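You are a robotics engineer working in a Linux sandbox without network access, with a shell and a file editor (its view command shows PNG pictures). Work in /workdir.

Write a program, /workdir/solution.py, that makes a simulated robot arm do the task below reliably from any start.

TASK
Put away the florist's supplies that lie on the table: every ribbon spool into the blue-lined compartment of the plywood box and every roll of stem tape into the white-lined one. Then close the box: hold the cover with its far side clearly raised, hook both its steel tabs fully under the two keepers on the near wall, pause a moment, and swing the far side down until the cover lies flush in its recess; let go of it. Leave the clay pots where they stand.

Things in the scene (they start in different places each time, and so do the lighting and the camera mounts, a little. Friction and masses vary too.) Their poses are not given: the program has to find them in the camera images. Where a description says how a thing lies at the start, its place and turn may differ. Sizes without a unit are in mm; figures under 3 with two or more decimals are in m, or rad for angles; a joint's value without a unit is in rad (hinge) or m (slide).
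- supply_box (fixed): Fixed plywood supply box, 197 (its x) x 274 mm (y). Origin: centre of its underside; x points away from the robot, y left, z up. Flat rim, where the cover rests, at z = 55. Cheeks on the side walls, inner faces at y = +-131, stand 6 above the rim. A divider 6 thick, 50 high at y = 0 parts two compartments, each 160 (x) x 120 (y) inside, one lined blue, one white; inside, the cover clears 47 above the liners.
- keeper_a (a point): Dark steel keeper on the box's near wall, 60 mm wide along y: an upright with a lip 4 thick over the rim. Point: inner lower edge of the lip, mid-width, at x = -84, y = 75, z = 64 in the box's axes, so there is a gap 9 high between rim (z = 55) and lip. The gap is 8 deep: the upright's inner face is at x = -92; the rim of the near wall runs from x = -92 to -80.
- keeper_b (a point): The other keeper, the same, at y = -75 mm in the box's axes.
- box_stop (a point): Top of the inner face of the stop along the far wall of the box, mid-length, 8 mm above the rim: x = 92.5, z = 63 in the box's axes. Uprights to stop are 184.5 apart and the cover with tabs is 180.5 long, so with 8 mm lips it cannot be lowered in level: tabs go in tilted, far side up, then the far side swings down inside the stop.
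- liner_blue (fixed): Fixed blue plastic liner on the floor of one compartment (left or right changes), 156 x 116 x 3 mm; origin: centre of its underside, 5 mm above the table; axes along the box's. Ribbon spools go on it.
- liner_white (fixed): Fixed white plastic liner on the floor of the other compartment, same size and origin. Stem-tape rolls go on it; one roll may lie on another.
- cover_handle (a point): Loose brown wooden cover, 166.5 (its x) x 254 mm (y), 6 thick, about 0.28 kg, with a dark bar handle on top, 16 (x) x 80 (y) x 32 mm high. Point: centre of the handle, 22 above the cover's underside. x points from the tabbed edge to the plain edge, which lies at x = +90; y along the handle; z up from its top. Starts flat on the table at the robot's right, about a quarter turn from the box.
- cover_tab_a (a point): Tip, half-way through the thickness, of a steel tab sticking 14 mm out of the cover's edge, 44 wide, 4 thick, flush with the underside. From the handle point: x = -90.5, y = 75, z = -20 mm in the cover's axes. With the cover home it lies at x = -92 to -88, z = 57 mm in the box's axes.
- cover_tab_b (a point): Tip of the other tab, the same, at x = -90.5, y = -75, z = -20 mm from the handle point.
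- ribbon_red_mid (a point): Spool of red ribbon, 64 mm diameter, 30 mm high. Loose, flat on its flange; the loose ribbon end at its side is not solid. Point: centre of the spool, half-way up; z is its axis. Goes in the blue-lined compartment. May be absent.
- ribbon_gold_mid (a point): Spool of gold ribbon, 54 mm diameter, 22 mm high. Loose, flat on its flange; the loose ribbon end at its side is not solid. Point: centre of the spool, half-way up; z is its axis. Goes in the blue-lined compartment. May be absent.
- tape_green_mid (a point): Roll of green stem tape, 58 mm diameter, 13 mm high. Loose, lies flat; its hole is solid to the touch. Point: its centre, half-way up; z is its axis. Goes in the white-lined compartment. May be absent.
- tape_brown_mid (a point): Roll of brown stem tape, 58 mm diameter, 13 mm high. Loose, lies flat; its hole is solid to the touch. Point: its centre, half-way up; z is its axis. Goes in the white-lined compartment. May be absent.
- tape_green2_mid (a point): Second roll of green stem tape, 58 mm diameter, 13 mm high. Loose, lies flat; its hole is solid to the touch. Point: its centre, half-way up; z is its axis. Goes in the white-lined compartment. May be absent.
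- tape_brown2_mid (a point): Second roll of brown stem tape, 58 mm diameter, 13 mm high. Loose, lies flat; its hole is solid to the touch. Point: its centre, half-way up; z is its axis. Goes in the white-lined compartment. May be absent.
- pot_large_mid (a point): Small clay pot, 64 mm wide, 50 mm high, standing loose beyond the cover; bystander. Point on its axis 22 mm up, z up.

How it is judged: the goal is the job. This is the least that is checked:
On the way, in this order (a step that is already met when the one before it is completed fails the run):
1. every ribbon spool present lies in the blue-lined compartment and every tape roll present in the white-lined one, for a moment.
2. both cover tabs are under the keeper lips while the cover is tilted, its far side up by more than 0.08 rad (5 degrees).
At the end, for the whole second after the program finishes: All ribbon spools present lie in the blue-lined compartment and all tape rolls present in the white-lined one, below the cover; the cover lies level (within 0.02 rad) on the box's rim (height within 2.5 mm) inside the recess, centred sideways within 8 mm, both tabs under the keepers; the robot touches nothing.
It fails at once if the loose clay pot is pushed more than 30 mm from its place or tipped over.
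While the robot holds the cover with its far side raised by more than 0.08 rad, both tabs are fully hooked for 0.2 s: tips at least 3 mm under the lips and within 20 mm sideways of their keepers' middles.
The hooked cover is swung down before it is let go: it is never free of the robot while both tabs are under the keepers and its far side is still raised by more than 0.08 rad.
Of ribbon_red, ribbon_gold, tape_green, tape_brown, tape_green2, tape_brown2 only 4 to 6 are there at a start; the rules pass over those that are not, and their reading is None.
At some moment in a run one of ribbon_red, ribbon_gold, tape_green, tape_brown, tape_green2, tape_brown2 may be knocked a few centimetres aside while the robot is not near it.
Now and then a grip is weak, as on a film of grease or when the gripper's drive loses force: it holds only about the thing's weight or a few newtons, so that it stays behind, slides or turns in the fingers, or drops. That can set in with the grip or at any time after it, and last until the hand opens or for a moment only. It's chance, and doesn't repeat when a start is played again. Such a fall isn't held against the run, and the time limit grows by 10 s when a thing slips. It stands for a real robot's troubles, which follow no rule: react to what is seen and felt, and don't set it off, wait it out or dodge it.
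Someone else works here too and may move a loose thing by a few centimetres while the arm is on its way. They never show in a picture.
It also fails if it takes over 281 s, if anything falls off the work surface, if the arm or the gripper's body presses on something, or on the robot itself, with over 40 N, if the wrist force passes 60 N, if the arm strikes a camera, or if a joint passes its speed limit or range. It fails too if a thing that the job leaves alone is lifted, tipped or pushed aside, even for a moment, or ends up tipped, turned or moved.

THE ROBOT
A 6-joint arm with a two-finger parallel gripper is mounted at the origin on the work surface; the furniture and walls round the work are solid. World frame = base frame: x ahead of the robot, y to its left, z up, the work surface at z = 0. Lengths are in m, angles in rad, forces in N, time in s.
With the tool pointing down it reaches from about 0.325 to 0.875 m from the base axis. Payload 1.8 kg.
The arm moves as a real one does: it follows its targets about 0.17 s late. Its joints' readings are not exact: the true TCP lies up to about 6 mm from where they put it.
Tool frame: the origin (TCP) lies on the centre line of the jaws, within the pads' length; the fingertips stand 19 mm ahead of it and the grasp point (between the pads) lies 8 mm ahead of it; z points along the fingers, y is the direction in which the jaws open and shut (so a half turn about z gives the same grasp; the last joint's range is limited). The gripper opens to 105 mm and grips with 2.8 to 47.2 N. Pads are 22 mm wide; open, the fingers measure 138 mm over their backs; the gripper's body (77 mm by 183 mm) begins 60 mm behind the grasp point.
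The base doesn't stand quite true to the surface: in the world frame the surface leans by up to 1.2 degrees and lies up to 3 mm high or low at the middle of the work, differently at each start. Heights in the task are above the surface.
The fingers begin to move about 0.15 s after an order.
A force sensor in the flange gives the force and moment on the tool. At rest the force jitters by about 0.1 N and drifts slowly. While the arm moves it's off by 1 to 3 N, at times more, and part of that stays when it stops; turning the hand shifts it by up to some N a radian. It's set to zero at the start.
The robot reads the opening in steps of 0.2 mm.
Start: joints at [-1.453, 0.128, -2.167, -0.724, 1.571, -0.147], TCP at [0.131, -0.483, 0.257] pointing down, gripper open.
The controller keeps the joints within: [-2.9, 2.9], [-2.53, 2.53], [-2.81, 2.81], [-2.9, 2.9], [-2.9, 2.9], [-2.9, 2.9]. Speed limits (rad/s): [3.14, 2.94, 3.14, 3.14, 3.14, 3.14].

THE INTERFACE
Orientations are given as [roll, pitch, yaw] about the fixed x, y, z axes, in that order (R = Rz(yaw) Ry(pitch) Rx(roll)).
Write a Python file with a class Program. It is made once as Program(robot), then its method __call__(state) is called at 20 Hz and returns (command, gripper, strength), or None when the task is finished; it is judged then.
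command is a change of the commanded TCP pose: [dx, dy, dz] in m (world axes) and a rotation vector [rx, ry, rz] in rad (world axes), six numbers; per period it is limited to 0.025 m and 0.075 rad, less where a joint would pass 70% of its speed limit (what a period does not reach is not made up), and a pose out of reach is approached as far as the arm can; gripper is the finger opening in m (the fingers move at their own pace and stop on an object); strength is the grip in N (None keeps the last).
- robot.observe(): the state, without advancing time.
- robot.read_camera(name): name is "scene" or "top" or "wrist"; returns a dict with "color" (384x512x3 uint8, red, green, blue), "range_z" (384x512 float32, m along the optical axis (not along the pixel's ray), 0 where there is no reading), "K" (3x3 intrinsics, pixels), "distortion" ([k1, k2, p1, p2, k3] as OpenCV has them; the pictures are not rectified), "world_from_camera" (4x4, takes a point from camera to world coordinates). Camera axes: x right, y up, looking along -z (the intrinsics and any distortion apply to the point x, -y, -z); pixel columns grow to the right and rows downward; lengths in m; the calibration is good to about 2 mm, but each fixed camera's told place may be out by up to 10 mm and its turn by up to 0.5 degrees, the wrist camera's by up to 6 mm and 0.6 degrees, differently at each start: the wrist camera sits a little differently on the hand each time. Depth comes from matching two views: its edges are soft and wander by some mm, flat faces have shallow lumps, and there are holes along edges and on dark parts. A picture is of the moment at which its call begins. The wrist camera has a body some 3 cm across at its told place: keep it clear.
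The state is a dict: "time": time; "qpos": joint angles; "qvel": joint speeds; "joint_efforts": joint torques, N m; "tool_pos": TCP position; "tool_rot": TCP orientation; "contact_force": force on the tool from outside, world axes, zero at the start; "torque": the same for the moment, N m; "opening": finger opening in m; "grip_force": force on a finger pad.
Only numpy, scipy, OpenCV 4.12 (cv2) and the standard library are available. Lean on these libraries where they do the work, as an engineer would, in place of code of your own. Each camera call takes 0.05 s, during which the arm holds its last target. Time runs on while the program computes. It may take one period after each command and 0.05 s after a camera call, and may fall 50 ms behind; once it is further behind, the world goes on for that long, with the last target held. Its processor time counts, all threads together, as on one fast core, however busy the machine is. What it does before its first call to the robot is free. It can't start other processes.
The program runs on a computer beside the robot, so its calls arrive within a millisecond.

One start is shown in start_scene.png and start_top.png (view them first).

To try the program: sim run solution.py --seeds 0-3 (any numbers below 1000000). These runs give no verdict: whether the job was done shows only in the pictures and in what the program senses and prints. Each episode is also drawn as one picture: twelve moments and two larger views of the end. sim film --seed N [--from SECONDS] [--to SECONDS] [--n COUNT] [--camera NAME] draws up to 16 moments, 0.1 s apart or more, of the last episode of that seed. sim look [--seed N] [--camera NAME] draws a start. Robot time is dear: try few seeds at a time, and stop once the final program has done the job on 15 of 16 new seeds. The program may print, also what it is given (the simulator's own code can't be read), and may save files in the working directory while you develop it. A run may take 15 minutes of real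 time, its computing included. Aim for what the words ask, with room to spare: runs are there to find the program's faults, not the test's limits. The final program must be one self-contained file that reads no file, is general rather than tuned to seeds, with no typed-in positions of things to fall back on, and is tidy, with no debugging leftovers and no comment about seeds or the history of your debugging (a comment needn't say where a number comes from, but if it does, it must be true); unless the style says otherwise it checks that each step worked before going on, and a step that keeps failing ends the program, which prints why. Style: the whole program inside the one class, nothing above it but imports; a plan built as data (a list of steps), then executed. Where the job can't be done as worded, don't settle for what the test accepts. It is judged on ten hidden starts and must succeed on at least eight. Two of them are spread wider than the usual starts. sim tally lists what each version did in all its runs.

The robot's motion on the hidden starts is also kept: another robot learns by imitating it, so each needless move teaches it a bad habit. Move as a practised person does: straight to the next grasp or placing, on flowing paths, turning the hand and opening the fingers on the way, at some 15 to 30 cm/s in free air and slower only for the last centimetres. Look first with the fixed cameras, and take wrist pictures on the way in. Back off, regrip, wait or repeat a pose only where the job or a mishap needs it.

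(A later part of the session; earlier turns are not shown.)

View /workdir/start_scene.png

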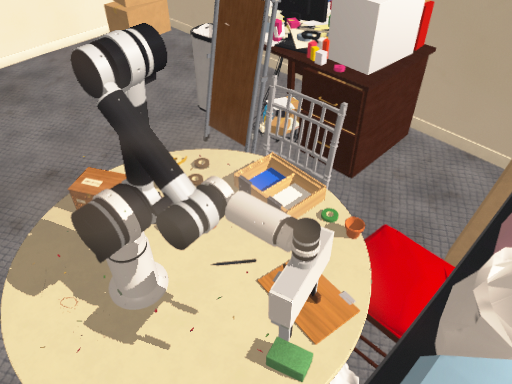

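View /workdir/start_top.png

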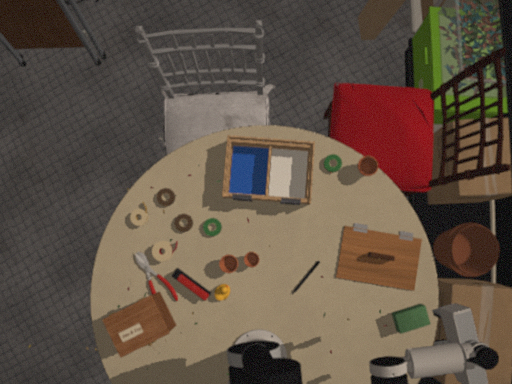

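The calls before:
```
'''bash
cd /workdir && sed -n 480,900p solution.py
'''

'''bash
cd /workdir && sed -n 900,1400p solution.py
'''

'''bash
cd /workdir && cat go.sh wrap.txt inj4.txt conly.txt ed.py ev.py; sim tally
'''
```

```text

    # ----------------------------------------------------------------- cover

    def _find_cover(self):
        """After a mishap, finds the cover again. True if it was hooked and now lies shut."""
        if not self.attempt or self.held is not None:
            return False
        if self.carried is not None:
            self.cover, self.carried = self.carried, None
        try:
            self._locate_cover((yield from self._view_from_above(self.cover[:3, 3])))
        except self.Mishap:
            cover = self._cover_from_top((yield from self._clear_top_view()))
            if cover is None:
                raise self.Mishap("the cover is not in sight")
            self.cover = cover
            return False
        return self.hooked and self._is_shut()

    def _cover_grasp(self):
        """The hand pose across the handle, the way round that needs the least turning."""
        options = []
        for turn in (np.pi / 2, -np.pi / 2):
            tool = self.cover @ self._frame((0, 0, 0.007), (np.pi, 0, turn))
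            at_box = self._box_yaw() + turn
            for near in (-np.pi, np.pi):
                pose = self._pose(tool, near)
                strain = 10 * (2 - self._wrist_allows(pose, pose[5])
                               - self._wrist_allows(self.box[:, 3], at_box))
                options.append((strain + abs(pose[5] - self.goal[5]) + abs(at_box - pose[5]), pose))
        return min(options, key=lambda option: option[0])[1]

    def _take_cover(self):
        """Grips the handle, looking at the cover twice on the way in."""
        if self.held is not None:
            return
        self.jaws = 0.07
        yield from self._move(self._backed(self._cover_grasp(), 0.13), self.FAST, short=0.02)
        for _ in range(4):
            self._locate_cover((yield from self._look()))
            grasp = self._cover_grasp()
            self.jaws = 0.05
            yield from self._move(self._backed(grasp, 0.1), self.FAST)
            yield from self._move(self._backed(grasp, 0.035), self.BRISK)
            self._guard(12.0)
            self._aim(grasp, self.SLOW)
            yield from self._arrive(0.07)
            self._locate_cover((yield from self._look()))
            shift = self._cover_grasp() - grasp
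            if np.linalg.norm(shift[:3]) < 0.008 and abs(shift[5]) < 0.1:
                break
            self._halt()
            self._guard(None)
            yield from self._move(self._backed(self.ref, 0.04), self.BRISK)
        else:
            raise self.Mishap("the cover keeps moving")
        yield from self._move(grasp + shift, self.SLOW)
        yield from self._arrive(0.005)
        yield from self._grip(self.HANDLE, self.COVER_GRIP, self.cover)
        self.hooked = False

    def _hinge_pose(self, tip, tilt):
        """The hand pose that has the tab tips at `tip` (box x, y and height over the rim)."""
        cover = (self.box @ self._frame(np.add(tip, (0, 0, self.RIM_Z)), (0, -tilt, 0))
                 @ self._frame(np.negative(self.TAB_TIP)))
        return self._pose(cover @ np.linalg.inv(self.held), self._box_yaw())

    def _hinge_state(self, cover):
        """The inverse of _hinge_pose: the tab tips' place and the tilt of a cover frame."""
        inside = np.linalg.inv(self.box) @ cover
        return self._apply(inside, self.TAB_TIP) - (0, 0, self.RIM_Z), np.arcsin(inside[2, 0])

    def _swung(self, cover, angle):
        """The hand pose that raises the held cover's far side by an angle about its tab tips."""
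        turned = (cover @ self._frame(self.TAB_TIP, (0, -angle, 0))
                  @ self._frame(np.negative(self.TAB_TIP)))
        return self._pose(turned @ np.linalg.inv(self.held), self.ref[5])

    def _measure_held_cover(self):
        view = yield from self._look()
        cover = self._fit_cover(view, view.tool @ self.held, (0.02, 0.01, 0.004, 0.002, 0.002))
        if cover is None:
            self.loose = True
            raise self.Mishap("the cover is not seen in the hand")
        held = np.linalg.inv(view.tool) @ cover
        # The pads centre and square the handle better than the picture can tell.
        self.held = self._frame((0, 0, 0), (0, 0, np.arctan(held[0, 0] / held[1, 0]))) @ held
        self.held[1, 3] = 0.0
        self.loose = self.held[2, 3] > 0.022 or self.held[2, 2] > -np.cos(0.2)
        if self.loose:
            raise self.Mishap("the cover has shifted in the fingers")

    def _unhook(self):
        """If a tab may be under a keeper: raises the far side and draws the tabs out."""
        cover = self._tool() @ self.held
        tip, tilt = self._hinge_state(cover)
        tabs = [self._hinge_state(cover @ self._frame((0, y, 0)))[0] for y in (-0.075, 0.075)]
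        if not any(-0.1 < x < -0.075 and abs(y) < 0.13 and z < 0.008 for x, y, z in tabs):
            return
        self._guard(30.0)
        pose = self._swung(cover, self.HOOK_TILT - tilt)
        yield from self._move(pose, 0.04)
        pose[:3] += self.box[:3, :3] @ (-0.062 - tip[0], 0, 0.002)
        yield from self._move(pose, self.SLOW)
        yield from self._arrive(0.005)
        self._guard(None)

    def _carry_cover(self):
        """Brings the cover, far side raised, to just before the keepers."""
        yield from self._unhook()
        over = (self.RUN_UP_X, 0, 0.04)
        lift = self.ref.copy()
        lift[2] = self._hinge_pose(over, self.HOOK_TILT)[2]
        if np.linalg.norm(self._hinge_pose(over, self.HOOK_TILT) - lift) > 0.1:
            lift[2] = max(lift[2], self.ref[2] + 0.04)
        yield from self._move(lift, self.BRISK)
        yield from self._move(self._hinge_pose(over, self.HOOK_TILT), self.FAST, short=0.02)
        yield from self._measure_held_cover()
        yield from self._move(self._hinge_pose(over, self.HOOK_TILT), self.FAST)

    def _hook(self):
        """Slides the tabs under the lips until they touch the uprights, and pauses there.
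        The long run-up lets the joints' friction settle before the gap. It ends with the tabs
        on the rim, so that the cheeks guide the cover from then on."""
        entry = 0.0018 + (0, 0, 0.0015, -0.0015, 0.003, 0)[self.attempt]

        def pose(x):
            return self._hinge_pose((x, 0, max(entry + 0.18 * (x + 0.08), -0.001)), self.HOOK_TILT)

        yield from self._move(pose(self.RUN_UP_X), 0.12)
        self._guard(15.0)
        yield from self._move(pose(-0.06), 0.06)
        yield from self._move(pose(-0.075), 0.035)
        self._guard(20.0, rezero=True)
        self._aim(pose(self.UPRIGHT_X - 0.007), self.CREEP)
        pressed = 0
        for _ in range(45):
            yield from self._tick()
            x = self._hinge_state(self._tool() @ self.held)[0][0]
            if x < -0.085:
                self.speed = self.CREEP / 2
            push = (self.state["contact_force"] - self.rest_force) @ self.box[:3, 0]
            pressed = pressed + 1 if push > 4.0 else 0
            if pressed > 1:
                break
        self._halt(pose(x))
        self._guard(25.0)
        yield from self._wait(0.4)
        yield from self._measure_held_cover()
        (x, _, z), tilt = self._hinge_state(self._tool() @ self.held)
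        if not (-0.006 < x - self.UPRIGHT_X < 0.003 and -0.003 < z < 0.007 and tilt > 0.12):
            raise self.Mishap("the tabs did not go under the keepers")
        self.hooked = True

    def _swing_down(self):
        """Turns the cover about its tab tips until it lies on the rim, and lets go."""
        start = self._frame_of(self.ref) @ self.held
        (_, _, z), tilt = self._hinge_state(start)
        # The base joint reverses here; its play is taken up by leading it a little.
        lead = np.clip(0.012 * (self._box_yaw() - self.state["qpos"][0]), -0.002, 0.002)
        self.trimming = True
        self._guard(30.0)
        for share in (0.25, 0.5, 0.75, 1.0):
            pose = self._swung(start, -share * tilt)
            pose[:3] += self.box[:3, :3] @ (0.0005, lead, -z * share)
            yield from self._move(pose, self.CREEP)
        for _ in range(10):
            yield from self._tick()
            tilt = self._hinge_state(self._tool() @ self.held)[1]
            if tilt < 0.018:
                break
        if tilt > 0.045:
            raise self.Mishap("the far side did not come down")
        yield from self._release(0.05)
        self.trimming = False

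    def _check_closed(self):
        yield from self._move(self._lifted(self.ref, 0.1), self.BRISK)
        yield from self._arrive(0.03)
        self.cover, self.carried = self.carried, None
        self._locate_cover((yield from self._look()))
        if not self._is_shut():
            raise self.Mishap("the cover does not lie flush")

    def _is_shut(self):
        inside = np.linalg.inv(self.box) @ self.cover
        (x, y, z), _ = self._hinge_state(self.cover)
        return x < -0.086 and abs(y) < 0.007 and abs(z) < 0.003 and np.hypot(*inside[:2, 2]) < 0.018

    def _back_off_cover(self):
        """After a mishap: keeps a good grip, but sets the cover down if the grip is bad.
        It is never let go while hooked and raised."""
        if self.held is not None:
            self._aim(self.ref, self.BRISK)
            self.trimming = False
            self._guard(30.0, rezero=True)
            yield from self._unhook()
            if not self.loose and self.state["grip_force"] > self.strength / 2:
                yield from self._move(self._lifted(self.ref, 0.02), self.BRISK)
                self._guard(None)
                yield from self._measure_held_cover()
                return
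            level = self.ref * (1, 1, 1, 0, 0, 1)
            yield from self._move(self._lifted(level, 0.015), self.SLOW)
            yield from self._arrive(0.005)
            self._guard(10.0, rezero=True)
            try:
                yield from self._move(self._raised(level, 0.03), 0.04)
                yield from self._arrive(0.003)
            except self.Contact:
                pass
        yield from self._back_off()

    # ---------------------------------------------------------------- motion

    def _tick(self, halves=2):
        """One period. A reference runs at the goal in half-period steps, and the command is
        its moving average, which rounds corners and eases starts and stops."""
        for _ in range(halves + self.owed):
            self.ref = self._advanced(self.PERIOD / 2)
            self.trail.append(self.ref)
        self.owed = 0
        self._update_trim()
        step = np.mean(self.trail, axis=0) + np.r_[self.trim, 0, 0, 0] - self.sent
        step /= max(1.0, np.linalg.norm(step[:3]) / 0.023, np.linalg.norm(step[3:]) / 0.07)
        turn = self._rotation(self.sent + step) * self._rotation(self.sent).inv()
        self.sent = self.sent + step
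        self.orders.append((self.state["time"], *(self.sent[:3] - self.trim)))
        yield np.r_[step[:3], turn.as_rotvec()], self.jaws, self.strength
        self._watch()

    def _advanced(self, seconds):
        """The reference a little later: straight on, or in an arc round the base."""
        gap = self.goal - self.ref
        here, there = complex(*self.ref[:2]), complex(*self.goal[:2])
        across = here * np.log(there / here) if self.round_base else there - here
        needed = max(np.hypot(abs(across), gap[2]) / self.speed,
                     np.linalg.norm(gap[3:]) / self.TURN_RATE)
        if needed <= seconds:
            return self.goal.copy()
        return self.ref + np.r_[across.real, across.imag, gap[2:]] * seconds / needed

    def _update_trim(self):
        """Joint friction lets the hand stray sideways as the swing begins; this steers it back."""
        stray = 0.0
        if self.trimming:
            times, *places = np.array(self.orders).T
            due = [np.interp(self.state["time"] - self.LAG, times, axis) for axis in places]
            stray = (self.state["tool_pos"] - due) @ self.box[:3, 1]
        self.trim += 0.5 * (-0.8 * stray * self.box[:3, 1] - self.trim)

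    def _watch(self):
        """Raises on a lost grip or on contact. The force reading drifts as the hand turns,
        so in free air its zero follows it and only a sudden change counts."""
        if self.held is not None:
            if self.state["opening"] < self.held_width - 0.008:
                self.held = None
                raise self.Mishap("it slipped out of the fingers")
            self.carried = self._tool() @ self.held
        force = self.state["contact_force"] - self.rest_force
        if self.force_limit is None:
            self.rest_force += 0.3 * force
        if np.linalg.norm(force) > (self.force_limit or 18.0):
            self._halt(self._pose(self._tool(), self.sent[5]) + np.r_[force * 1e-4, 0, 0, 0])
            raise self.Contact("the hand met something")

    def _guard(self, limit, rezero=False):
        """Sets the force that stops the hand; None is for free air."""
        self.force_limit = limit
        if rezero:
            self.rest_force = np.array(self.state["contact_force"], float)

    def _halt(self, pose=None):
        """Stops at once: at the given pose, or where the hand is."""
        self.ref = self._pose(self._tool(), self.sent[5]) if pose is None else pose
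        self.goal = self.ref.copy()
        self.trail.extend([self.ref] * self.trail.maxlen)

    def _aim(self, goal, speed):
        self.goal, self.speed = goal.copy(), speed
        self.round_base = abs(np.angle(complex(*goal[:2]) / complex(*self.ref[:2]))) > 1.0

    def _move(self, goal, speed, short=0.0):
        """Returns when the reference is within `short` of the goal; the arm is then still
        under way, so that the next move blends in."""
        self._aim(goal, speed)
        while (np.linalg.norm((self.goal - self.ref)[:3]) > short + 1e-6
               or np.linalg.norm((self.goal - self.ref)[3:]) > 5 * short + 1e-6):
            yield from self._tick()

    def _arrive(self, within):
        """Waits until the arm itself is near the goal."""
        for _ in range(60):
            if np.linalg.norm(self.state["tool_pos"] - self.goal[:3]) < within:
                return
            yield from self._tick()
        if np.linalg.norm(self.state["tool_pos"] - self.sent[:3]) > 0.012:
            self._halt()
            self.sent = self.ref.copy()     # some orders were cut short: count on from here
            raise self.Mishap("the arm did not get there")

    def _wait(self, seconds):
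        for _ in range(round(seconds / self.PERIOD)):
            yield from self._tick()

    def _look(self, camera="wrist"):
        """A picture on the move: the period that it takes is made up before and after."""
        yield from self._tick(halves=3)
        self.owed = 1
        return self._picture(camera)

    def _grip(self, width, strength, thing):
        self.jaws, self.strength = 0.0, strength
        self._guard(30.0)
        for _ in range(20):
            before = self.state["opening"]
            yield from self._tick()
            opening = self.state["opening"]
            if opening < width - 0.008:
                break
            if (opening < width + 0.004 and before - opening < 0.0005
                    and self.state["grip_force"] > strength / 2):
                self.held, self.held_width = np.linalg.inv(self._tool()) @ thing, width
                self.loose = False
                self._guard(None)
                return
        raise self.Mishap("the fingers have no firm grip")

    def _release(self, opening, meanwhile=()):
        self.held, self.jaws = None, opening
        self._guard(np.inf)
        clear = min(opening - 0.002, self.state["opening"] + 0.003)
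        yield from self._tick()
        yield from meanwhile
        for _ in range(20):
            if self.state["opening"] > clear:
                break
            yield from self._tick()
        self._guard(None, rezero=True)

    def _backed(self, pose, by):
        """The pose drawn back along the fingers."""
        return pose - np.r_[self._rotation(pose).apply((0, 0, by)), 0, 0, 0]

    def _raised(self, pose, height):
        """The pose moved straight up or down to a height over the table."""
        return self._lifted(pose, height - self._apply(np.linalg.inv(self.table), pose[:3])[2])

    @staticmethod
    def _lifted(pose, by):
        return pose + (0, 0, by, 0, 0, 0)

    def _box_yaw(self):
        return np.arctan2(self.box[1, 0], self.box[0, 0])

    def _in_box(self, points):
        return self._apply(np.linalg.inv(self.box), points)

    def _over_box(self, points, margin=0.002):
        size = np.array([0.0985, 0.137]) + margin
        return np.all(np.abs(self._in_box(points)[..., :2]) < size, axis=-1)

    def _wrist_allows(self, place, yaw):
        return np.abs(self.wrist_zero + np.arctan2(place[1], place[0]) - yaw) < self.WRIST_RANGE

    # -------------------------------------------------------------- geometry

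    @staticmethod
    def _frame(place, angles=(0, 0, 0)):
        frame = np.eye(4)
        frame[:3, :3], frame[:3, 3] = Rotation.from_euler("xyz", angles).as_matrix(), place
        return frame

    @staticmethod
    def _apply(frame, points):
        return np.einsum("ij,...j->...i", frame[:3, :3], points) + frame[:3, 3]

    @staticmethod
    def _rotation(pose):
        return (Rotation.from_rotvec([pose[3], pose[4], 0])
                * Rotation.from_euler("xyz", [np.pi, 0, pose[5]]))

    @staticmethod
    def _tilt_to(normal, start=(0, 0, 1)):
        """The shortest rotation that takes `start` to `normal`."""
        return Rotation.align_vectors([normal], [start])[0]

    def _pose(self, frame, near_yaw):
        tilt = self._tilt_to(-frame[:3, 2])
        ahead = tilt.inv().apply(frame[:3, 0])
        turn = (np.arctan2(ahead[1], ahead[0]) - near_yaw + np.pi) % (2 * np.pi) - np.pi
        return np.r_[frame[:3, 3], tilt.as_rotvec()[:2], near_yaw + turn]

    def _frame_of(self, pose):
        return self._frame(pose[:3], self._rotation(pose).as_euler("xyz"))

    def _tool(self):
        return self._frame(self.state["tool_pos"], self.state["tool_rot"])

    # A model is an array of flat faces, each [axis, outward sign, x0, x1, y0, y1, z0, z1].

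    @staticmethod
    def _faces(rows):
        """Faces from rows in mm."""
        faces = np.array(rows, float)
        faces[:, 2:] = np.sort(faces[:, 2:].reshape(-1, 3, 2), axis=2).reshape(-1, 6) / 1000
        return faces

    def _box_model(self):
        rows = [(0, 1, -80, -80, -123, 123, 8, 55), (0, -1, 80, 80, -123, 123, 8, 55),
                (0, 1, 98.5, 98.5, -137, 137, 0, 63), (0, -1, -92, -92, -137, 137, 0, 55),
                (2, 1, -92, -80, -131, 131, 55, 55), (2, 1, 80, 92.5, -131, 131, 55, 55),
                (2, 1, 98.5, 200, -200, 200, 0, 0), (2, 1, -200, -98.5, -200, 200, 0, 0)]
        for s in (1, -1):
            rows += [(1, s, -80, 80, 3 * s, 3 * s, 8, 50),
                     (1, -s, -80, 80, 123 * s, 123 * s, 8, 55),
                     (1, s, -92, 98.5, 137 * s, 137 * s, 0, 61),
                     (2, 1, -78, 78, 5 * s, 121 * s, 8, 8),
                     (2, 1, -96, -84, 45 * s, 105 * s, 68, 68),
                     (2, 1, -98.5, 98.5, 137 * s, 200 * s, 0, 0)]
        return self._faces(rows)
```

```text
        return self._faces(rows)

    def _cover_model(self):
        """The wood's top face and outline, with the steel plates cut out, and the handle."""
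        rows = [(2, 1, -76.5, 90, -127, 127, -16, -16), (2, 1, -8, 8, -40, 40, 16, 16),
                (0, 1, 90, 90, -127, 127, -22, -10), (0, -1, -76.5, -76.5, -53, 53, -22, -10)]
        for s in (1, -1):
            rows += [(1, s, -76.5, 90, 127 * s, 127 * s, -22, -10),
                     (0, -1, -76.5, -76.5, 97 * s, 127 * s, -22, -10),
                     (0, -1, -65, -65, 53 * s, 97 * s, -22, -10),
                     (1, s, -76.5, -65, 53 * s, 53 * s, -22, -10),
                     (1, -s, -76.5, -65, 97 * s, 97 * s, -22, -10),
                     (1, s, -8, 8, 40 * s, 40 * s, -16, 16)]
        return self._faces(rows)

    def _finger_model(self, opening):
        """The finger faces that the wrist camera sees, in the hand's axes."""
        rows, pad, side, ledge = [], opening * 500, 10.6, -28
        for s in (1, -1):
            inner, back = s * pad, s * (pad + 9)
            rows += [(0, 1, side, side, inner, back, ledge, 7),
                     (0, 1, 11.2, 11.2, back, s * (pad + 13), -50, 7),
                     (2, -1, -side, side, inner, back, ledge, ledge),
                     (1, -s, -side, side, back, back, -58, ledge)]
        return self._faces(rows)

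    @staticmethod
    def _wall_points():
        """Points along the top edges of the box's walls, divider and keepers (rows in mm)."""
        lines = [(-92, -137, -92, 137, 55), (-80, -137, -80, 137, 55),
                 (80, -137, 80, 137, 55), (92.5, -137, 92.5, 137, 63), (98.5, -137, 98.5, 137, 63)]
        for s in (1, -1):
            lines += [(-80, 3 * s, 80, 3 * s, 50), (-92, 123 * s, 92, 123 * s, 55),
                      (-98.5, 131 * s, 98.5, 131 * s, 61), (-98.5, 137 * s, 98.5, 137 * s, 61),
                      (-84, 45 * s, -84, 105 * s, 68), (-98.5, 45 * s, -98.5, 105 * s, 68)]
        return np.vstack([np.linspace((x0, y0, z), (x1, y1, z), 1 + int(abs(x1 - x0 + y1 - y0) / 3))
                          for x0, y0, x1, y1, z in lines]) / 1000

    def _register(self, points, normals, faces, frame, gates, prior=None):
        """Point-to-plane fit of a model, from `frame` on, with shrinking gates.

        `prior` is the information held about the starting frame. Returns the frame, the
        information in these points and the face that each point lies on (-1: none).
        """
        if prior is None:
            prior = np.diag([1, 1, 1, 0.01, 0.01, 0.01]) * 0.05
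        low, high = faces[:, 2::2], faces[:, 3::2]
        outward = np.eye(3)[faces[:, 0].astype(int)] * faces[:, 1:2]
        moved = np.zeros(6)
        for gate in gates:
            local = self._apply(np.linalg.inv(frame), points)
            facing = np.einsum("ij,fj->if", normals, outward @ frame[:3, :3].T) > 0.8
            i, f = np.nonzero(facing)
            apart = np.full(facing.shape, np.inf)
            apart[i, f] = np.linalg.norm(local[i] - np.clip(local[i], low[f], high[f]), axis=1)
            face = np.where(apart.min(axis=1) < gate, apart.argmin(axis=1), -1)
            local, normal = local[face >= 0], outward[face[face >= 0]]
            error = np.sum((local - low[face[face >= 0]]) * normal, axis=1)
            weight = 1 - (error / gate) ** 2
            rows = np.c_[normal, np.cross(local, normal)] * weight[:, None]
            info = np.einsum("ij,ik->jk", rows, rows)
            step = np.linalg.solve(info + prior,
                                   np.einsum("ij,i->j", rows, error * weight) - prior @ moved)
            moved += step
            frame = frame @ self._frame(step[:3], step[3:])
        return frame, info, face

    # ------------------------------------------------------------ perception

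    def _picture(self, camera, shots=1):
        """A view: colour, world points, and a thinned set of points with their normals."""
        pictures = [self.robot.read_camera(camera) for _ in range(shots)]
        first = pictures[0]
        lens = np.asarray(first["K"], float), np.asarray(first["distortion"], float)
        depths = np.array([p["range_z"] for p in pictures])
        depth = depths.sum(axis=0) / np.maximum((depths > 0).sum(axis=0), 1).astype(np.float32)
        depth[depth == 0] = np.nan
        if camera not in self.rays:
            x, y = cv2.initInverseRectificationMap(*lens, None, np.eye(3), depth.shape[::-1],
                                                   cv2.CV_32FC1)
            self.rays[camera] = np.dstack([x, -y, -np.ones_like(x)])
        eye, tool = np.array(first["world_from_camera"], float), None
        if camera == "wrist":
            if self.mount is None:
                self.told_mount = self.mount = np.linalg.inv(self._tool()) @ eye
            tool = eye @ np.linalg.inv(self.told_mount)
            eye = tool @ self.mount
        else:
            eye[:3, 3] += self.top_shift
        cloud = cv2.transform(self.rays[camera] * depth[..., None], eye[:3])

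        grid = cloud[::3, ::3]
        normals = np.cross(grid[2:, 1:-1] - grid[:-2, 1:-1], grid[1:-1, 2:] - grid[1:-1, :-2])
        normals /= np.linalg.norm(normals, axis=2, keepdims=True) + 1e-12
        grid = grid[1:-1, 1:-1]
        good = np.isfinite(normals[..., 0] + grid[..., 0])
        return SimpleNamespace(color=first["color"], cloud=cloud, eye=eye, tool=tool, lens=lens,
                               points=grid[good], normals=normals[good],
                               colors=first["color"][::3, ::3][1:-1, 1:-1][good],
                               opening=self.state["opening"])

    @staticmethod
    def _redness(color):
        """A hue measure that shadows leave alone; high on the cover and the clay pots."""
        red, green = color[..., 0].astype(np.float32), color[..., 1].astype(np.float32)
        return (red - green) / (red + green + 1)

    @staticmethod
    def _heights(view, frame):
        """Every pixel's height over the frame's xy plane."""
        return cv2.transform(view.cloud, np.linalg.inv(frame)[2:3])

    @staticmethod
    def _plane_map(view, frame, reach, cell):
        """Pixel positions of a square grid on the frame's xy plane (rows y, columns x)."""
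        half = round(reach / cell)
        grid = np.array([[cell, 0, -half * cell], [0, cell, -half * cell], [0, 0, 0], [0, 0, 1]])
        to_camera = np.diag([1, -1, -1]) @ (np.linalg.inv(view.eye) @ frame @ grid)[:3]
        return cv2.initUndistortRectifyMap(*view.lens, np.linalg.inv(to_camera), np.eye(3),
                                           (2 * half + 1,) * 2, cv2.CV_32FC1)

    @staticmethod
    def _sample(image, plane_map):
        return cv2.remap(image, *plane_map, cv2.INTER_NEAREST, borderValue=(np.nan,) * 3)

    def _fit_plane(self, points, frame, gates):
        """The frame laid on the plane that most of the points near its xy plane share."""
        local = self._apply(np.linalg.inv(frame), points)
        rows, slope = np.c_[local[:, :2], np.ones(len(local))], np.zeros(3)
        for gate in gates:
            near = np.abs(local[:, 2] - np.einsum("ij,j->i", rows, slope)) < gate
            if near.sum() < 30:
                break
            slope = np.linalg.lstsq(np.vstack([rows[near], np.diag([0.01, 0.01, 0])]),
                                    np.r_[local[near, 2], 0, 0, 0], rcond=None)[0]
        return frame @ self._frame((0, 0, slope[2]), (np.arctan(slope[1]), -np.arctan(slope[0]), 0))

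    def _fit_table(self, view, guess, noise):
        bare = view.normals[:, 2] > 0.8
        if view.tool is not None:
            bare &= self._redness(view.colors) < self.COVER_REDNESS
            bare &= ~self._over_box(view.points, 0.012)
        return self._fit_plane(view.points[bare][::3], guess,
                               (0.03, 0.015, 0.008, 0.005, noise, noise))

    def _raised_points(self, points, least):
        """Those of the points that stand above the table, thinned to a 3 mm grid."""
        height = self._apply(np.linalg.inv(self.table), points)[:, 2]
        points = points[(height > least) & (height < 0.15)]
        cells = np.round(points / (0.003, 0.003, 0.01)).astype(np.int64) @ (1 << 24, 1 << 12, 1)
        return points[np.unique(cells, return_index=True)[1]]

    def _other_things(self, view, items):
        """Points of a top view on whatever stands about besides the box and these items."""
        points = self._raised_points(view.cloud[np.isfinite(view.cloud[..., 0])], 0.018)
        other = ~self._over_box(points, 0.01)
        for item in items:
            other &= np.linalg.norm(points[:, :2] - item.top[:2, 3], axis=1) > 0.044
        return points[other]

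    def _obstacles(self, view):
        """The tops of the things in a wrist view, without the fingers or a box that is known.
        Low, thin traces are left out: they are blurred edges and loose ribbon ends."""
        keep = self._apply(np.linalg.inv(view.tool), view.points)[:, 2] > 0.03
        keep &= view.normals[:, 2] > 0.6
        if self.box_seen:
            keep &= ~self._over_box(view.points)
        points = self._raised_points(view.points[keep], 0.005)
        solid = cKDTree(points).query_ball_point(points, 0.007, return_length=True) >= 8
        return points[solid | (self._apply(np.linalg.inv(self.table), points)[:, 2] > 0.033)]

    def _calibrate(self, view):
        """Corrects the wrist camera's mount by where the open fingers appear."""
        if abs(view.opening - self.jaws) > 0.0008:
            return
        to_tool = self.told_mount @ np.linalg.inv(view.eye)
        near = np.linalg.norm(view.points - view.eye[:3, 3], axis=1) < 0.19
        points = self._apply(to_tool, view.points[near])
        normals = np.einsum("ij,nj->ni", to_tool[:3, :3], view.normals[near])
        fingers, _, face = self._register(
            points, normals, self._finger_model(view.opening), np.eye(4),
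            (0.012, 0.008, 0.004, 0.002, 0.0012, 0.0012))
        if np.sum(face >= 0) > 150:
            fix = np.linalg.inv(fingers)
            self.mount_fixes.append(
                np.r_[fix[:3, 3], Rotation.from_matrix(fix[:3, :3]).as_euler("xyz")])
            mean = np.mean(self.mount_fixes, axis=0)
            self.mount = self._frame(mean[:3], mean[3:]) @ self.told_mount

    def _outlines(self, mask, reach, cell):
        """Centre, short side, long side, the short side's direction and the filled share of
        the rectangle round each large patch of a plane map's mask."""
        for contour in cv2.findContours(mask.astype(np.uint8), cv2.RETR_EXTERNAL,
                                        cv2.CHAIN_APPROX_SIMPLE)[0]:
            centre, (a, b), angle = cv2.minAreaRect(contour)
            if min(a, b) * cell > 0.1:
                yield (np.array(centre) * cell - round(reach / cell) * cell, min(a, b) * cell,
                       max(a, b) * cell, np.radians(angle + (90 if a > b else 0)))

    def _box_from_top(self, view):
        rim = self.top_table @ self._frame((0, 0, self.RIM_Z))
        height = self._sample(self._heights(view, rim), self._plane_map(view, rim, 0.9, 0.003))
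        walls = cv2.morphologyEx((np.abs(height) < 0.022).astype(np.uint8), cv2.MORPH_CLOSE,
                                 np.ones((3, 3)))
        found = [(abs(short - 0.197) + abs(long - 0.274), *centre, angle)
                 for centre, short, long, angle in self._outlines(walls, 0.9, 0.003)]
        if not found or min(found)[0] > 0.06:
            raise self.Mishap("the box is not in sight")
        _, x, y, angle = min(found)
        return self.top_table @ self._frame((x, y, 0), (0, 0, (angle + np.pi / 2) % np.pi - np.pi / 2))

    def _blue_side(self, view):
        """+1 if the blue liner is on the box's left, -1 if on its right."""
        def blueness(side):
            liner = self.box @ self._frame((0, side * self.LINER_Y, self.LINER_Z))
            patch = self._sample(view.color, self._plane_map(view, liner, 0.03, 0.003))
            red, _, blue = np.median(patch, axis=(0, 1))
            return blue / (red + 1)
        return max((1, -1), key=blueness)

    def _fit_box(self, view):
        """Refines the box's frame, weighing this view against the earlier ones."""
        local = self._in_box(view.points)
        near = np.flatnonzero(np.all(np.abs(local - (0, 0, 0.03)) < (0.14, 0.18, 0.05), axis=1))
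        level = view.normals[near, 2] > 0.8
        near = np.r_[near[level][::1 + level.sum() // 500],
                     near[~level][::1 + (~level).sum() // 900]]
        gates = (0.005, 0.003, 0.002, 0.002)
        if not self.box_seen:
            gates = (0.03, 0.03, 0.02, 0.01) + gates
        prior = 0.6 * self.box_info + np.diag([1, 1, 1, 0.01, 0.01, 0.01]) * 0.05
        box, info, _ = self._register(view.points[near], view.normals[near], self.box_faces,
                                      self.box, gates, prior)
        if min(np.diag(info + prior)[:3]) < 25:
            return
        if not self.box_seen:
            self._shift_top((box - self.box)[:3, 3])
        self.box, self.box_info, self.box_seen = box, info + prior, True

    def _shift_top(self, shift):
        """Brings the top camera, and all that only it has seen, in line with the hand."""
        self.top_shift = self.top_shift + shift
        self.clutter = self.clutter + shift
        rough = [item.top for item in self.items if not item.exact]
        for frame in [self.top_table, self.box, self.cover] + rough:
            frame[:3, 3] += shift

    def _disc_scores(self, view, frame, radius, reach, cell, below, above):
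        """How well a disc's face fits at each place of the frame's xy plane: its ring must
        lie in the plane and the band round it lower. What is hidden counts for neither."""
        plane_map = self._plane_map(view, frame, reach + radius + 0.01, cell)
        height = self._sample(self._heights(view, frame), plane_map)
        vote = ((height > -below) & (height < above)).astype(np.float32) - (height <= -below)
        half = int(np.ceil((radius + 0.008) / cell))
        apart = np.hypot(*np.mgrid[-half:half + 1, -half:half + 1]) * cell
        ring = (apart > 0.015) & (apart < radius - 0.0005)
        band = (apart > radius + 0.0005) & (apart < radius + 0.008)
        template = (ring / ring.sum() - band / band.sum()).astype(np.float32) / 2
        return cv2.matchTemplate(vote, template, cv2.TM_CCORR)

    def _match_disc(self, view, frame, radius, reach):
        """The disc nearest the frame's origin in its xy plane, and the score (1: whole)."""
        cell = 0.001 if reach < 0.04 else 0.0015
        scores = self._disc_scores(view, frame, radius, reach, cell, 0.0045, 0.0045)
        half = len(scores) // 2
        y, x = np.mgrid[-half:half + 1, -half:half + 1] * cell
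        peaks = scores == cv2.dilate(scores, np.ones((15, 15)))
        best = np.argmax(np.where(peaks, np.minimum(scores, 0.6) - 2 * np.hypot(x, y), -1))
        top = frame @ self._frame((x.flat[best], y.flat[best], 0))
        local = self._apply(np.linalg.inv(top), view.points)
        face = (np.abs(local[:, 2]) < 0.0045) & (np.abs(np.hypot(*local[:, :2].T) - 0.02) < 0.004)
        if face.sum() < 10:
            return top, 0.0
        return top @ self._frame((0, 0, np.median(local[face, 2]))), scores.flat[best]

    def _locate(self, item, view):
        """Finds the item in a wrist view, near where it was last seen."""
        _, radius, height = self.KINDS[item.kind]
        self.table = self._fit_table(view, self.table, 0.002)
        guess = item.top
        if not item.exact:
            x, y, _ = self._apply(np.linalg.inv(self.table), guess[:3, 3])
            guess = self.table @ self._frame((x, y, height))
        top, score = self._match_disc(view, guess, radius, 0.08)
        if score < 0.45:
            raise self.Mishap("it is not where it was seen")
        shift = (top - item.top)[:3, 3]
        first = not self.box_seen and not self.top_shift.any()
        item.top, item.exact = top, True
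        if first and np.linalg.norm(shift[:2]) < 0.018:     # more means that it was moved
            self._shift_top(shift)

    def _measure_held_disc(self, item, view):
        """Updates how the item sits in the hand: it may have slid or turned."""
        radius = self.KINDS[item.kind][1]
        guess = view.tool @ self.held
        near = np.linalg.norm(view.points - guess[:3, 3], axis=1) < radius + 0.012
        near &= np.abs(self._apply(np.linalg.inv(view.tool), view.points)[:, 1]) < radius - 0.004
        for plane in self._planes(view.points[near], view.normals[near], 2):
            top, score = self._match_disc(view, plane, radius, 0.025)
            if score > 0.45:
                self.held = np.linalg.inv(view.tool) @ top
                return

    def _follow_stowed(self, item, view):
        """Updates the places of the uppermost things in the item's compartment."""
        mates = self._mates(item)
        for mate in mates:
            if any(0.006 < (other.top - mate.top)[2, 3]
                   and np.linalg.norm((other.top - mate.top)[:2, 3]) < 0.045 for other in mates):
                continue
            top, score = self._match_disc(view, mate.top, self.KINDS[mate.kind][1], 0.045)
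            if score < 0.5 or any(np.linalg.norm((other.top - top)[:3, 3]) < 0.012
                                  for other in mates if other is not mate):
                top = self._stray_disc(mate, view)
            if top is not None and np.linalg.norm((top - mate.top)[:3, 3]) < 0.08:
                mate.top = top

    def _planes(self, points, normals, most):
        """Frames on the largest flat patches, of about a disc's size, that face upwards."""
        keep = normals[:, 2] > 0.35
        points, normals = points[keep], normals[keep]
        for _ in range(most):
            if len(points) < 40:
                return
            seeds = np.arange(0, len(points), 1 + len(points) // 60)
            offsets = points - points[seeds, None]
            on = ((np.abs(np.einsum("snj,sj->sn", offsets, normals[seeds])) < 0.003)
                  & (np.einsum("snj,snj->sn", offsets, offsets) < 0.06 ** 2)
                  & (np.einsum("nj,sj->sn", normals, normals[seeds]) > 0.95))
            on = on[on.sum(axis=1).argmax()]
            plane = self._frame(points[on].mean(axis=0))
            plane[:3, :3] = self._tilt_to(normals[on].mean(axis=0)).as_matrix()
            yield self._fit_plane(points[on], plane, (0.003, 0.0015))
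            points, normals = points[~on], normals[~on]

    def _unexplained(self, item, view):
        """The points of a wrist view, and their normals, that belong to nothing known but
        the item."""
        points = view.points
        above = self._apply(np.linalg.inv(self.table), points)[:, 2]
        keep = (above > 0.006) & (above < 0.11)
        keep &= self._apply(np.linalg.inv(view.tool), points)[:, 2] > 0.04
        points, normals = points[keep], view.normals[keep]

        x, y, z = self._in_box(points).T
        wall = (np.abs(x) > 0.077) | (np.abs(y) > 0.12)
        box_top = np.select([x < -0.081, wall, np.abs(y) < 0.006], [0.071, 0.065, 0.053], 0.011)
        keep = ~(self._over_box(points, 0.004) & (z < box_top))
        x, y, z = self._apply(np.linalg.inv(self.cover), points).T
        keep &= ~((np.abs(x) < 0.095) & (np.abs(y) < 0.132) & (z < self.COVER_TOP + 0.006))
        for other in self.items:
            if other is not item:
                x, y, z = self._apply(np.linalg.inv(other.top), points).T
                keep &= (np.hypot(x, y) > 0.036) | (z > 0.005)
        return points[keep], normals[keep]

    def _stray_disc(self, item, view):
        """The top face of a disc, level or leaning, that is none of the other items."""
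        _, radius, height = self.KINDS[item.kind]
        best, least = None, 0.5
        for plane in self._planes(*self._unexplained(item, view), 8):
            top, score = self._match_disc(view, plane, radius, 0.025)
            if score < 0.4:
                continue
            apart = np.hypot(*self._apply(np.linalg.inv(top), view.points)[:, :2].T)
            plane = self._fit_plane(view.points[np.abs(apart - 0.02) < 0.005], top,
                                    (0.008, 0.004, 0.002))
            top, score = self._match_disc(view, plane, radius, 0.01)
            level = top[2, 2] > 0.99
            stands = self._apply(np.linalg.inv(self.table), top[:3, 3])[2] - height
            misfit = level and not self._over_box(top[:3, 3]) and not -0.003 < stands < 0.0075
            known = any(np.linalg.norm((other.top - top)[:2, 3]) < 0.025
                        and abs((other.top - top)[2, 3]) < (0.006 if other.exact else 0.03)
                        for other in self.items if other is not item)
            if score > least and not misfit and not known:
                best, least = top, score
        return best

    def _standing_disc(self, item, view):
        """The highest point of the item if it stands on its edge, and its axis; else None."""
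        _, radius, height = self.KINDS[item.kind]
        points, normals = self._unexplained(item, view)
        points = points[normals[:, 2] > 0.5]
        points = points[cKDTree(self.clutter[:, :2]).query(points[:, :2])[0] > 0.02]
        points = points[self._apply(np.linalg.inv(self.table), points)[:, 2] > 2 * radius - 0.016]
        if len(points) < 25:
            return None
        crowd = cKDTree(points).query_ball_point(points, 0.012, return_length=True)
        ridge = points[np.linalg.norm(points - points[crowd.argmax()], axis=1) < 0.04]
        peak = np.percentile(ridge[:, 2], 90)
        ridge = ridge[ridge[:, 2] > peak - 0.01]
        spread, axes = np.linalg.eigh(np.cov(ridge[:, :2].T))
        if len(ridge) < 25 or np.sqrt(12 * spread[0]) > height + 0.008:
            return None
        return np.array([*ridge[:, :2].mean(axis=0), peak]), np.r_[axes[:, 0], 0]

    def _items_from_top(self, view, kinds=None, least=0.4):
        """The spools and rolls that lie flat on the table."""
        heights = self._heights(view, self.top_table)
        table_color = np.median(view.color[np.abs(heights) < 0.003], axis=0)
        apart = np.hypot(*np.mgrid[-12:13, -12:13]) * 0.002
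        ring, hole = np.abs(apart - 0.02) < 0.003, apart < 0.007
        cell, found = 0.003, []
        for kind in kinds or self.KINDS:
            _, radius, height = self.KINDS[kind]
            plane = self.top_table @ self._frame((0.3, 0, height))
            scores = self._disc_scores(view, plane, radius, 0.6, cell, 0.52 * height, 0.01)
            peaks = (scores > least) & (scores == cv2.dilate(scores, np.ones((11, 11))))
            for row, column in np.argwhere(peaks):
                offset = (np.array([column, row]) - len(scores) // 2) * cell
                top = plane @ self._frame((*offset, 0))
                plane_map = self._plane_map(view, top, 0.024, 0.002)
                color = self._sample(view.color, plane_map) / table_color
                tall = np.median(np.nan_to_num(self._sample(heights, plane_map)[ring]))
                if kind == self._kind(tall, *(np.median(color[m], axis=0) for m in (ring, hole))):
                    found.append((scores[row, column], kind, top))
        items = []
        for _, kind, top in sorted(found, key=lambda f: -f[0]):
            if not self._over_box(top[:3, 3]) and all(
                    np.linalg.norm((top - other.top)[:2, 3]) > 0.04 for other in items):
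                items.append(self.Item(kind, top))
        return items

    @staticmethod
    def _kind(height, ring, hole):
        """Names a ring by its height in the top view and by its colours relative to the
        table's. Spool flanges are pale; rolls are dark and low, and the table shows through
        them, whereas a pot is red inside."""
        red, green, blue = ring
        pale = 0.85 < red / green < 1.15 and blue / green > 0.85
        if pale and (height > 0.0155 or green > 0.85 and height > 0.013):
            return "red ribbon" if height > 0.024 else "gold ribbon"
        if (0.007 < height < 0.0165 and green < 0.85 and red / green < 1.6
                and blue / green > 0.58 and hole[0] / hole[1] < 1.3 and hole[0] > 1.15 * red):
            return "stem tape"
        return None

    def _cover_from_top(self, view):
        """The cover's frame, or None if it is not seen whole."""
        redness = self._redness(cv2.blur(view.color, (2, 2)))
        height = self._heights(view, self.top_table)
        table = np.median(redness[np.abs(height) < 0.003])
        for highest, margin in product((0.018, 0.11), (0.11, 0.14, 0.17, 0.08)):
            wood = ((redness > table + margin) & (redness < table + 0.35)
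                    & ~(height > highest) & ~(height < -0.02))
            wood = cv2.morphologyEx(wood.astype(np.uint8), cv2.MORPH_OPEN, np.ones((3, 3)))
            _, labels, stats, _ = cv2.connectedComponentsWithStats(wood)
            for label in 1 + np.flatnonzero(stats[1:, cv2.CC_STAT_AREA] > 1500):
                ways = self._cover_outline(view, labels == label)
                if ways:
                    return min(ways, key=lambda way: self._plate_redness(view, redness, way))
        return None

    def _cover_outline(self, view, patch):
        """The two ways round that the cover could lie on a patch of pixels of its size."""
        points = view.cloud[patch & np.isfinite(view.cloud[..., 0])]
        if len(points) < 1000:
            return []
        plane = self._fit_plane(points, self._frame(np.median(points, axis=0)),
                                (0.06, 0.02, 0.008, 0.005))
        mask = self._sample(patch.astype(np.float32), self._plane_map(view, plane, 0.2, 0.002)) > 0
        return [plane @ self._frame((*centre, 0), (0, 0, angle + turn))
                @ self._frame((-0.00675, 0, -self.COVER_TOP))
                for centre, short, long, angle in self._outlines(mask, 0.2, 0.002)
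                if abs(short - 0.1665) + abs(long - 0.254) < 0.03 for turn in (0, np.pi)]

    def _plate_redness(self, view, redness, cover):
        """Redness where the steel plates would be: low if the cover is this way round."""
        plates = [cover @ self._frame((-0.07, y, self.COVER_TOP))
                  for y in (-0.087, -0.075, -0.063, 0.063, 0.075, 0.087)]
        return np.nanmean([self._sample(redness, self._plane_map(view, plate, 0.004, 0.002))
                           for plate in plates])

    def _locate_cover(self, view):
        cover = self._fit_cover(view, self.cover, (0.07, 0.07, 0.04, 0.02, 0.01, 0.004, 0.002, 0.002))
        if cover is None:
            raise self.Mishap("the cover is not where it was seen")
        self.cover = cover

    def _fit_cover(self, view, guess, gates):
        """The cover's frame from its top face's depth and its outline's colour, or None."""
        local = self._apply(np.linalg.inv(guess), view.points)
        tint = self._redness(view.colors)
        wood = ((tint > self.COVER_REDNESS) & (tint < 0.4) & (view.normals[:, 2] > 0.7)
                & np.all(np.abs(local) < (0.12, 0.16, 0.07), axis=1))
        if wood.sum() < 500:
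            return None
        start = guess @ self._frame((0, 0, np.median(local[wood, 2])))
        plane = self._fit_plane(view.points[wood][::4], start, (0.05, 0.02, 0.008, 0.004, 0.002))

        cell, reach = 0.0008, 0.2
        plane_map = self._plane_map(view, plane, reach, cell)
        redness = self._redness(cv2.blur(view.color, (3, 3)))
        redness = cv2.remap(redness, *plane_map, cv2.INTER_LINEAR)
        height = self._sample(self._heights(view, plane), plane_map)
        rows, columns = view.color.shape[:2]
        hidden = ((height > 0.004) | (np.abs(plane_map[0] - columns / 2) > columns / 2 - 2)
                  | (np.abs(plane_map[1] - rows / 2) > rows / 2 - 2))
        hidden = cv2.dilate(hidden.astype(np.uint8), np.ones((7, 7))) > 0
        mask = (redness > np.percentile(tint[wood], 25) - 0.05) & ~(height < -0.015)
```

```text
#!/bin/bash
cat solution.py wrap.txt $2 > dev.py
sim run dev.py --seeds $1 | tee o.txt | grep -v drawn; grep drawn o.txt | tail -1
awk '/^seed/{s=$2; sub(":","",s)} / ID /{print "mv d/"$2".pk d/r"s".pk"}' o.txt | sh


import pickle, time
Base = Program
class Program(Base):
    def __init__(s, robot):
        super().__init__(robot); s.log=[]; s.pics=[]; s.ev=[]; s.phase=''
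        for n in ('_pick','_place','_find_item','_find_cover','_check_placed','_back_off_cover','_unhook','_take_cover','_carry_cover','_hook','_swing_down','_check_closed','_grip','_release','_back_off'):
            def mk(n,f):
                def g(*a,**k):
                    s.phase=n; s.note(n); s.args=a
                    r=yield from f(*a,**k)
                    return r
                return g
            setattr(s,n,mk(n,getattr(s,n)))
        s.dbg_held=None
    def note(s,*a): s.ev.append((round(s.state['time'],2),)+a)
    def _picture(s,cam,**k):
        real=s.robot
        class R_:
            def read_camera(_,n):
                c=real.read_camera(n); s.pics.append((s.state['time'],s.phase,n,s.state,c)); return c
        s.robot=R_()
        try: return super()._picture(cam,**k)
        finally: s.robot=real
    def _match_disc(s,view,frame,*a,**k):
        r=super()._match_disc(view,frame,*a,**k); s.note('  disc',round(float(r[1]),2),((r[0]-frame)[:3,3]*1000).round(1),'dist',round(np.linalg.norm(view.tool[:3,3]-r[0][:3,3])*1000)); return r
    def _fit_box(s,v):
        super()._fit_box(v); s.note('  box',(s.box[:3,3]*1000).round(1),np.degrees(Rotation.from_matrix(s.box[:3,:3]).as_rotvec()).round(2))
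    def _fit_cover(s,v,g,*a):
        r=super()._fit_cover(v,g,*a)
        if r is None: s.note('  cover none')
        else:
            d=np.linalg.inv(g)@r; s.note('  cover',(d[:3,3]*1000).round(1),np.degrees(Rotation.from_matrix(d[:3,:3]).as_rotvec()).round(2))
        return r
    def _hinge_state(s,c):
        r=super()._hinge_state(c)
        if s.phase=='_check_closed': print('final tip',(r[0]*1000).round(1),round(r[1],4))
        return r
    def _grip(s,w,f,t):
        tip=s._apply(np.linalg.inv(s.table)@s._tool(),(0,0,.019))[2]
        yield from super()._grip(w,f,t)
        s.note('  gripped',round(s.state['opening']*1000,1),'tipz',round(s._apply(np.linalg.inv(s.table)@s._tool(),(0,0,.019))[2]*1000,1),(s.state['contact_force']-s.rest_force).round(1),s.state['grip_force'])
    def inject(s,out): return out
    def __call__(s,st):
        try: out=super().__call__(st)
        except Exception:
            import traceback; print(traceback.format_exc()); out=None
        h=Base._hinge_state(s,s._tool()@s.held) if s.held is not None and s.held_width<.02 else None
        s.log.append((st,s.sent.copy(),s.jaws,s.phase,st['contact_force']-s.rest_force,h))
        if out is None:
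            k='%08x'%int(abs(s.pics[1][4]['world_from_camera'][0,3])*1e8)
            pickle.dump((s.log,[p[:4]+(dict(p[4],range_z=p[4]['range_z'].astype(np.float16 if p[2]=='wrist' else np.float32)),) for p in s.pics[:3]+s.pics[3:][-50:]],s.ev),open('/workdir/d/%s.pk'%k,'wb'));print('ID',k,'items',len(s.items))
            return None
        return s.inject(out)

Logged=Program
class Program(Logged):
    def _start(s):
        super()._start(); s.rng=np.random.default_rng(); s.done=set(); s.left=0; s.stage=0
    def _set_down(s,item,pose):
        if len(s.done)<2 and id(item) not in s.done:
            s.done.add(id(item)); off=s.rng.uniform(.005,.014)
            keep=item.spot; item.spot=np.array([keep[0]*.5,np.sign(keep[1])*(.123-off),.064]); pose=s._release_pose(item); item.spot=keep
            print('%.1f EDGE'%s.state['time'],item.kind,round(off*1000))
            yield from s._move(pose,.1); yield from s._arrive(.003); yield from s._release(.1); yield from s._wait(.3)
            raise s.Mishap('injected')
        yield from super()._set_down(item,pose)
    def _hook(s):
        if s.stage==0:
            s.stage=1; s.loose=True; raise s.Mishap('injected loose')
        yield from super()._hook()
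    def inject(s,out):
        if s.stage==1 and s.phase=='_hook' and s.held is not None:
            (x,y,z),t=Base._hinge_state(s,s._tool()@s.held)
            if x<-.088 and z<.005: s.stage=2; s.left=8; print('DROP hooked')
        if s.left: s.left-=1; return out[0],.04,out[2]
        return out
    def _stroke(s,p,w,press):
        print('%.1f stroke'%s.state['time'],(s._in_box(p)*1000).round(),(w*1000).round(),press); return (yield from super()._stroke(p,w,press))
    def _lies_well(s,i):
        r=super()._lies_well(i); print('   found',(s._in_box(i.top[:3,3])*1000).round(),'tilt',round(np.degrees(np.arccos(i.top[2,2]))),r); return r

Full=Program
class Program(Full):
    def _fly(s):
        p=np.array([*s.box[:2,3],0.14,0,0,s._box_yaw()])
        yield from s._move(p,s.FAST,0.02); s._fit_box((yield from s._look()))
        yield from s._arrive(0.02); v=yield from s._look(); s._calibrate(v); s._fit_box(v)
    def _make_plan(s):
        return [("fly",[s._fly],s._back_off,())]+super()._make_plan()[-1:]
class Ed:
    def __init__(s,f='solution.py'): s.f=f; s.s=open(f).read()
    def rep(s,a,b):
        assert s.s.count(a)==1,(s.s.count(a),a); s.s=s.s.replace(a,b)
    def fn(s,name,new):
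        a=s.s.index('    def %s('%name)
        import re
        m=re.search(r'\n\n    (def |@|# )',s.s[a:]); b=a+m.start()+2 if m else len(s.s)
        s.s=s.s[:a]+(new.strip('\n')+'\n'+('\n' if m else '') if new else '')+s.s[b:]
    def save(s): open(s.f,'w').write(s.s)
import sys,pickle,numpy as np
np.set_printoptions(precision=1,suppress=True,linewidth=180)
log,pics,ev=pickle.load(open(f'd/r{sys.argv[1]}.pk','rb'))
if len(sys.argv)==2:
    np.set_printoptions(precision=2)
    for e in ev: print(*e)
    t=np.array([l[0]['time'] for l in log]);d=np.diff(t);print('gaps',[(round(a,2),round(b,2)) for a,b in zip(t,d) if b>.101])
else:
    for st,sent,j,ph,f,h in log:
        if float(sys.argv[2])<=st['time']<=float(sys.argv[3]):
            print('%.2f'%st['time'],ph,st['tool_pos']*1000,(sent[:3]-st['tool_pos'])*1000,'F',f,'o %.1f g %.1f'%(st['opening']*1000,st['grip_force']),*([h[0]*1000,'%.3f'%h[1]] if h else []))
versions 1-4: 18 runs
version 5, dev.py: 2 runs, on seeds 0-1; peak wrist force 13 N, highest fall 0 mm, largest shift of a thing to be left alone 0 mm
version 6, dev.py: 4 runs, on seeds 1-4; peak wrist force 44 N, highest fall 1 mm, largest shift of a thing to be left alone 0 mm
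version 7, dev.py: 4 runs, on seeds 1-4; peak wrist force 21 N, highest fall 0 mm, largest shift of a thing to be left alone 0 mm
version 8, dev.py: 4 runs, on seeds 1-4; peak wrist force 22 N, highest fall 0 mm, largest shift of a thing to be left alone 0 mm
version 9, dev.py: 3 runs, on seeds 1-3; peak wrist force 19 N, highest fall 0 mm, largest shift of a thing to be left alone 0 mm
version 10, dev.py: 3 runs, on seeds 1-3; peak wrist force 19 N, highest fall 0 mm, largest shift of a thing to be left alone 0 mm
version 11, dev.py: 4 runs, on seeds 5-8; peak wrist force 17 N, highest fall 89 mm, largest shift of a thing to be left alone 0 mm
version 12, dev.py: 4 runs, on seeds 6-9; peak wrist force 43 N, highest fall 549 mm, largest shift of a thing to be left alone 826 mm
version 13, dev.py: 4 runs, on seeds 10-13; peak wrist force 19 N, highest fall 82 mm, largest shift of a thing to be left alone 4 mm
version 14, dev.py: 4 runs, on seeds 6,10,12,14; peak wrist force 61 N, highest fall 569 mm, largest shift of a thing to be left alone 0 mm
version 15, dev.py: 6 runs, on seeds 20-25; peak wrist force 23 N, highest fall 0 mm, largest shift of a thing to be left alone 0 mm
version 16, dev.py: 3 runs, on seeds 0,8,21; peak wrist force 68 N, highest fall 10 mm, largest shift of a thing to be left alone 0 mm
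The program as it stands hasn't run.
```

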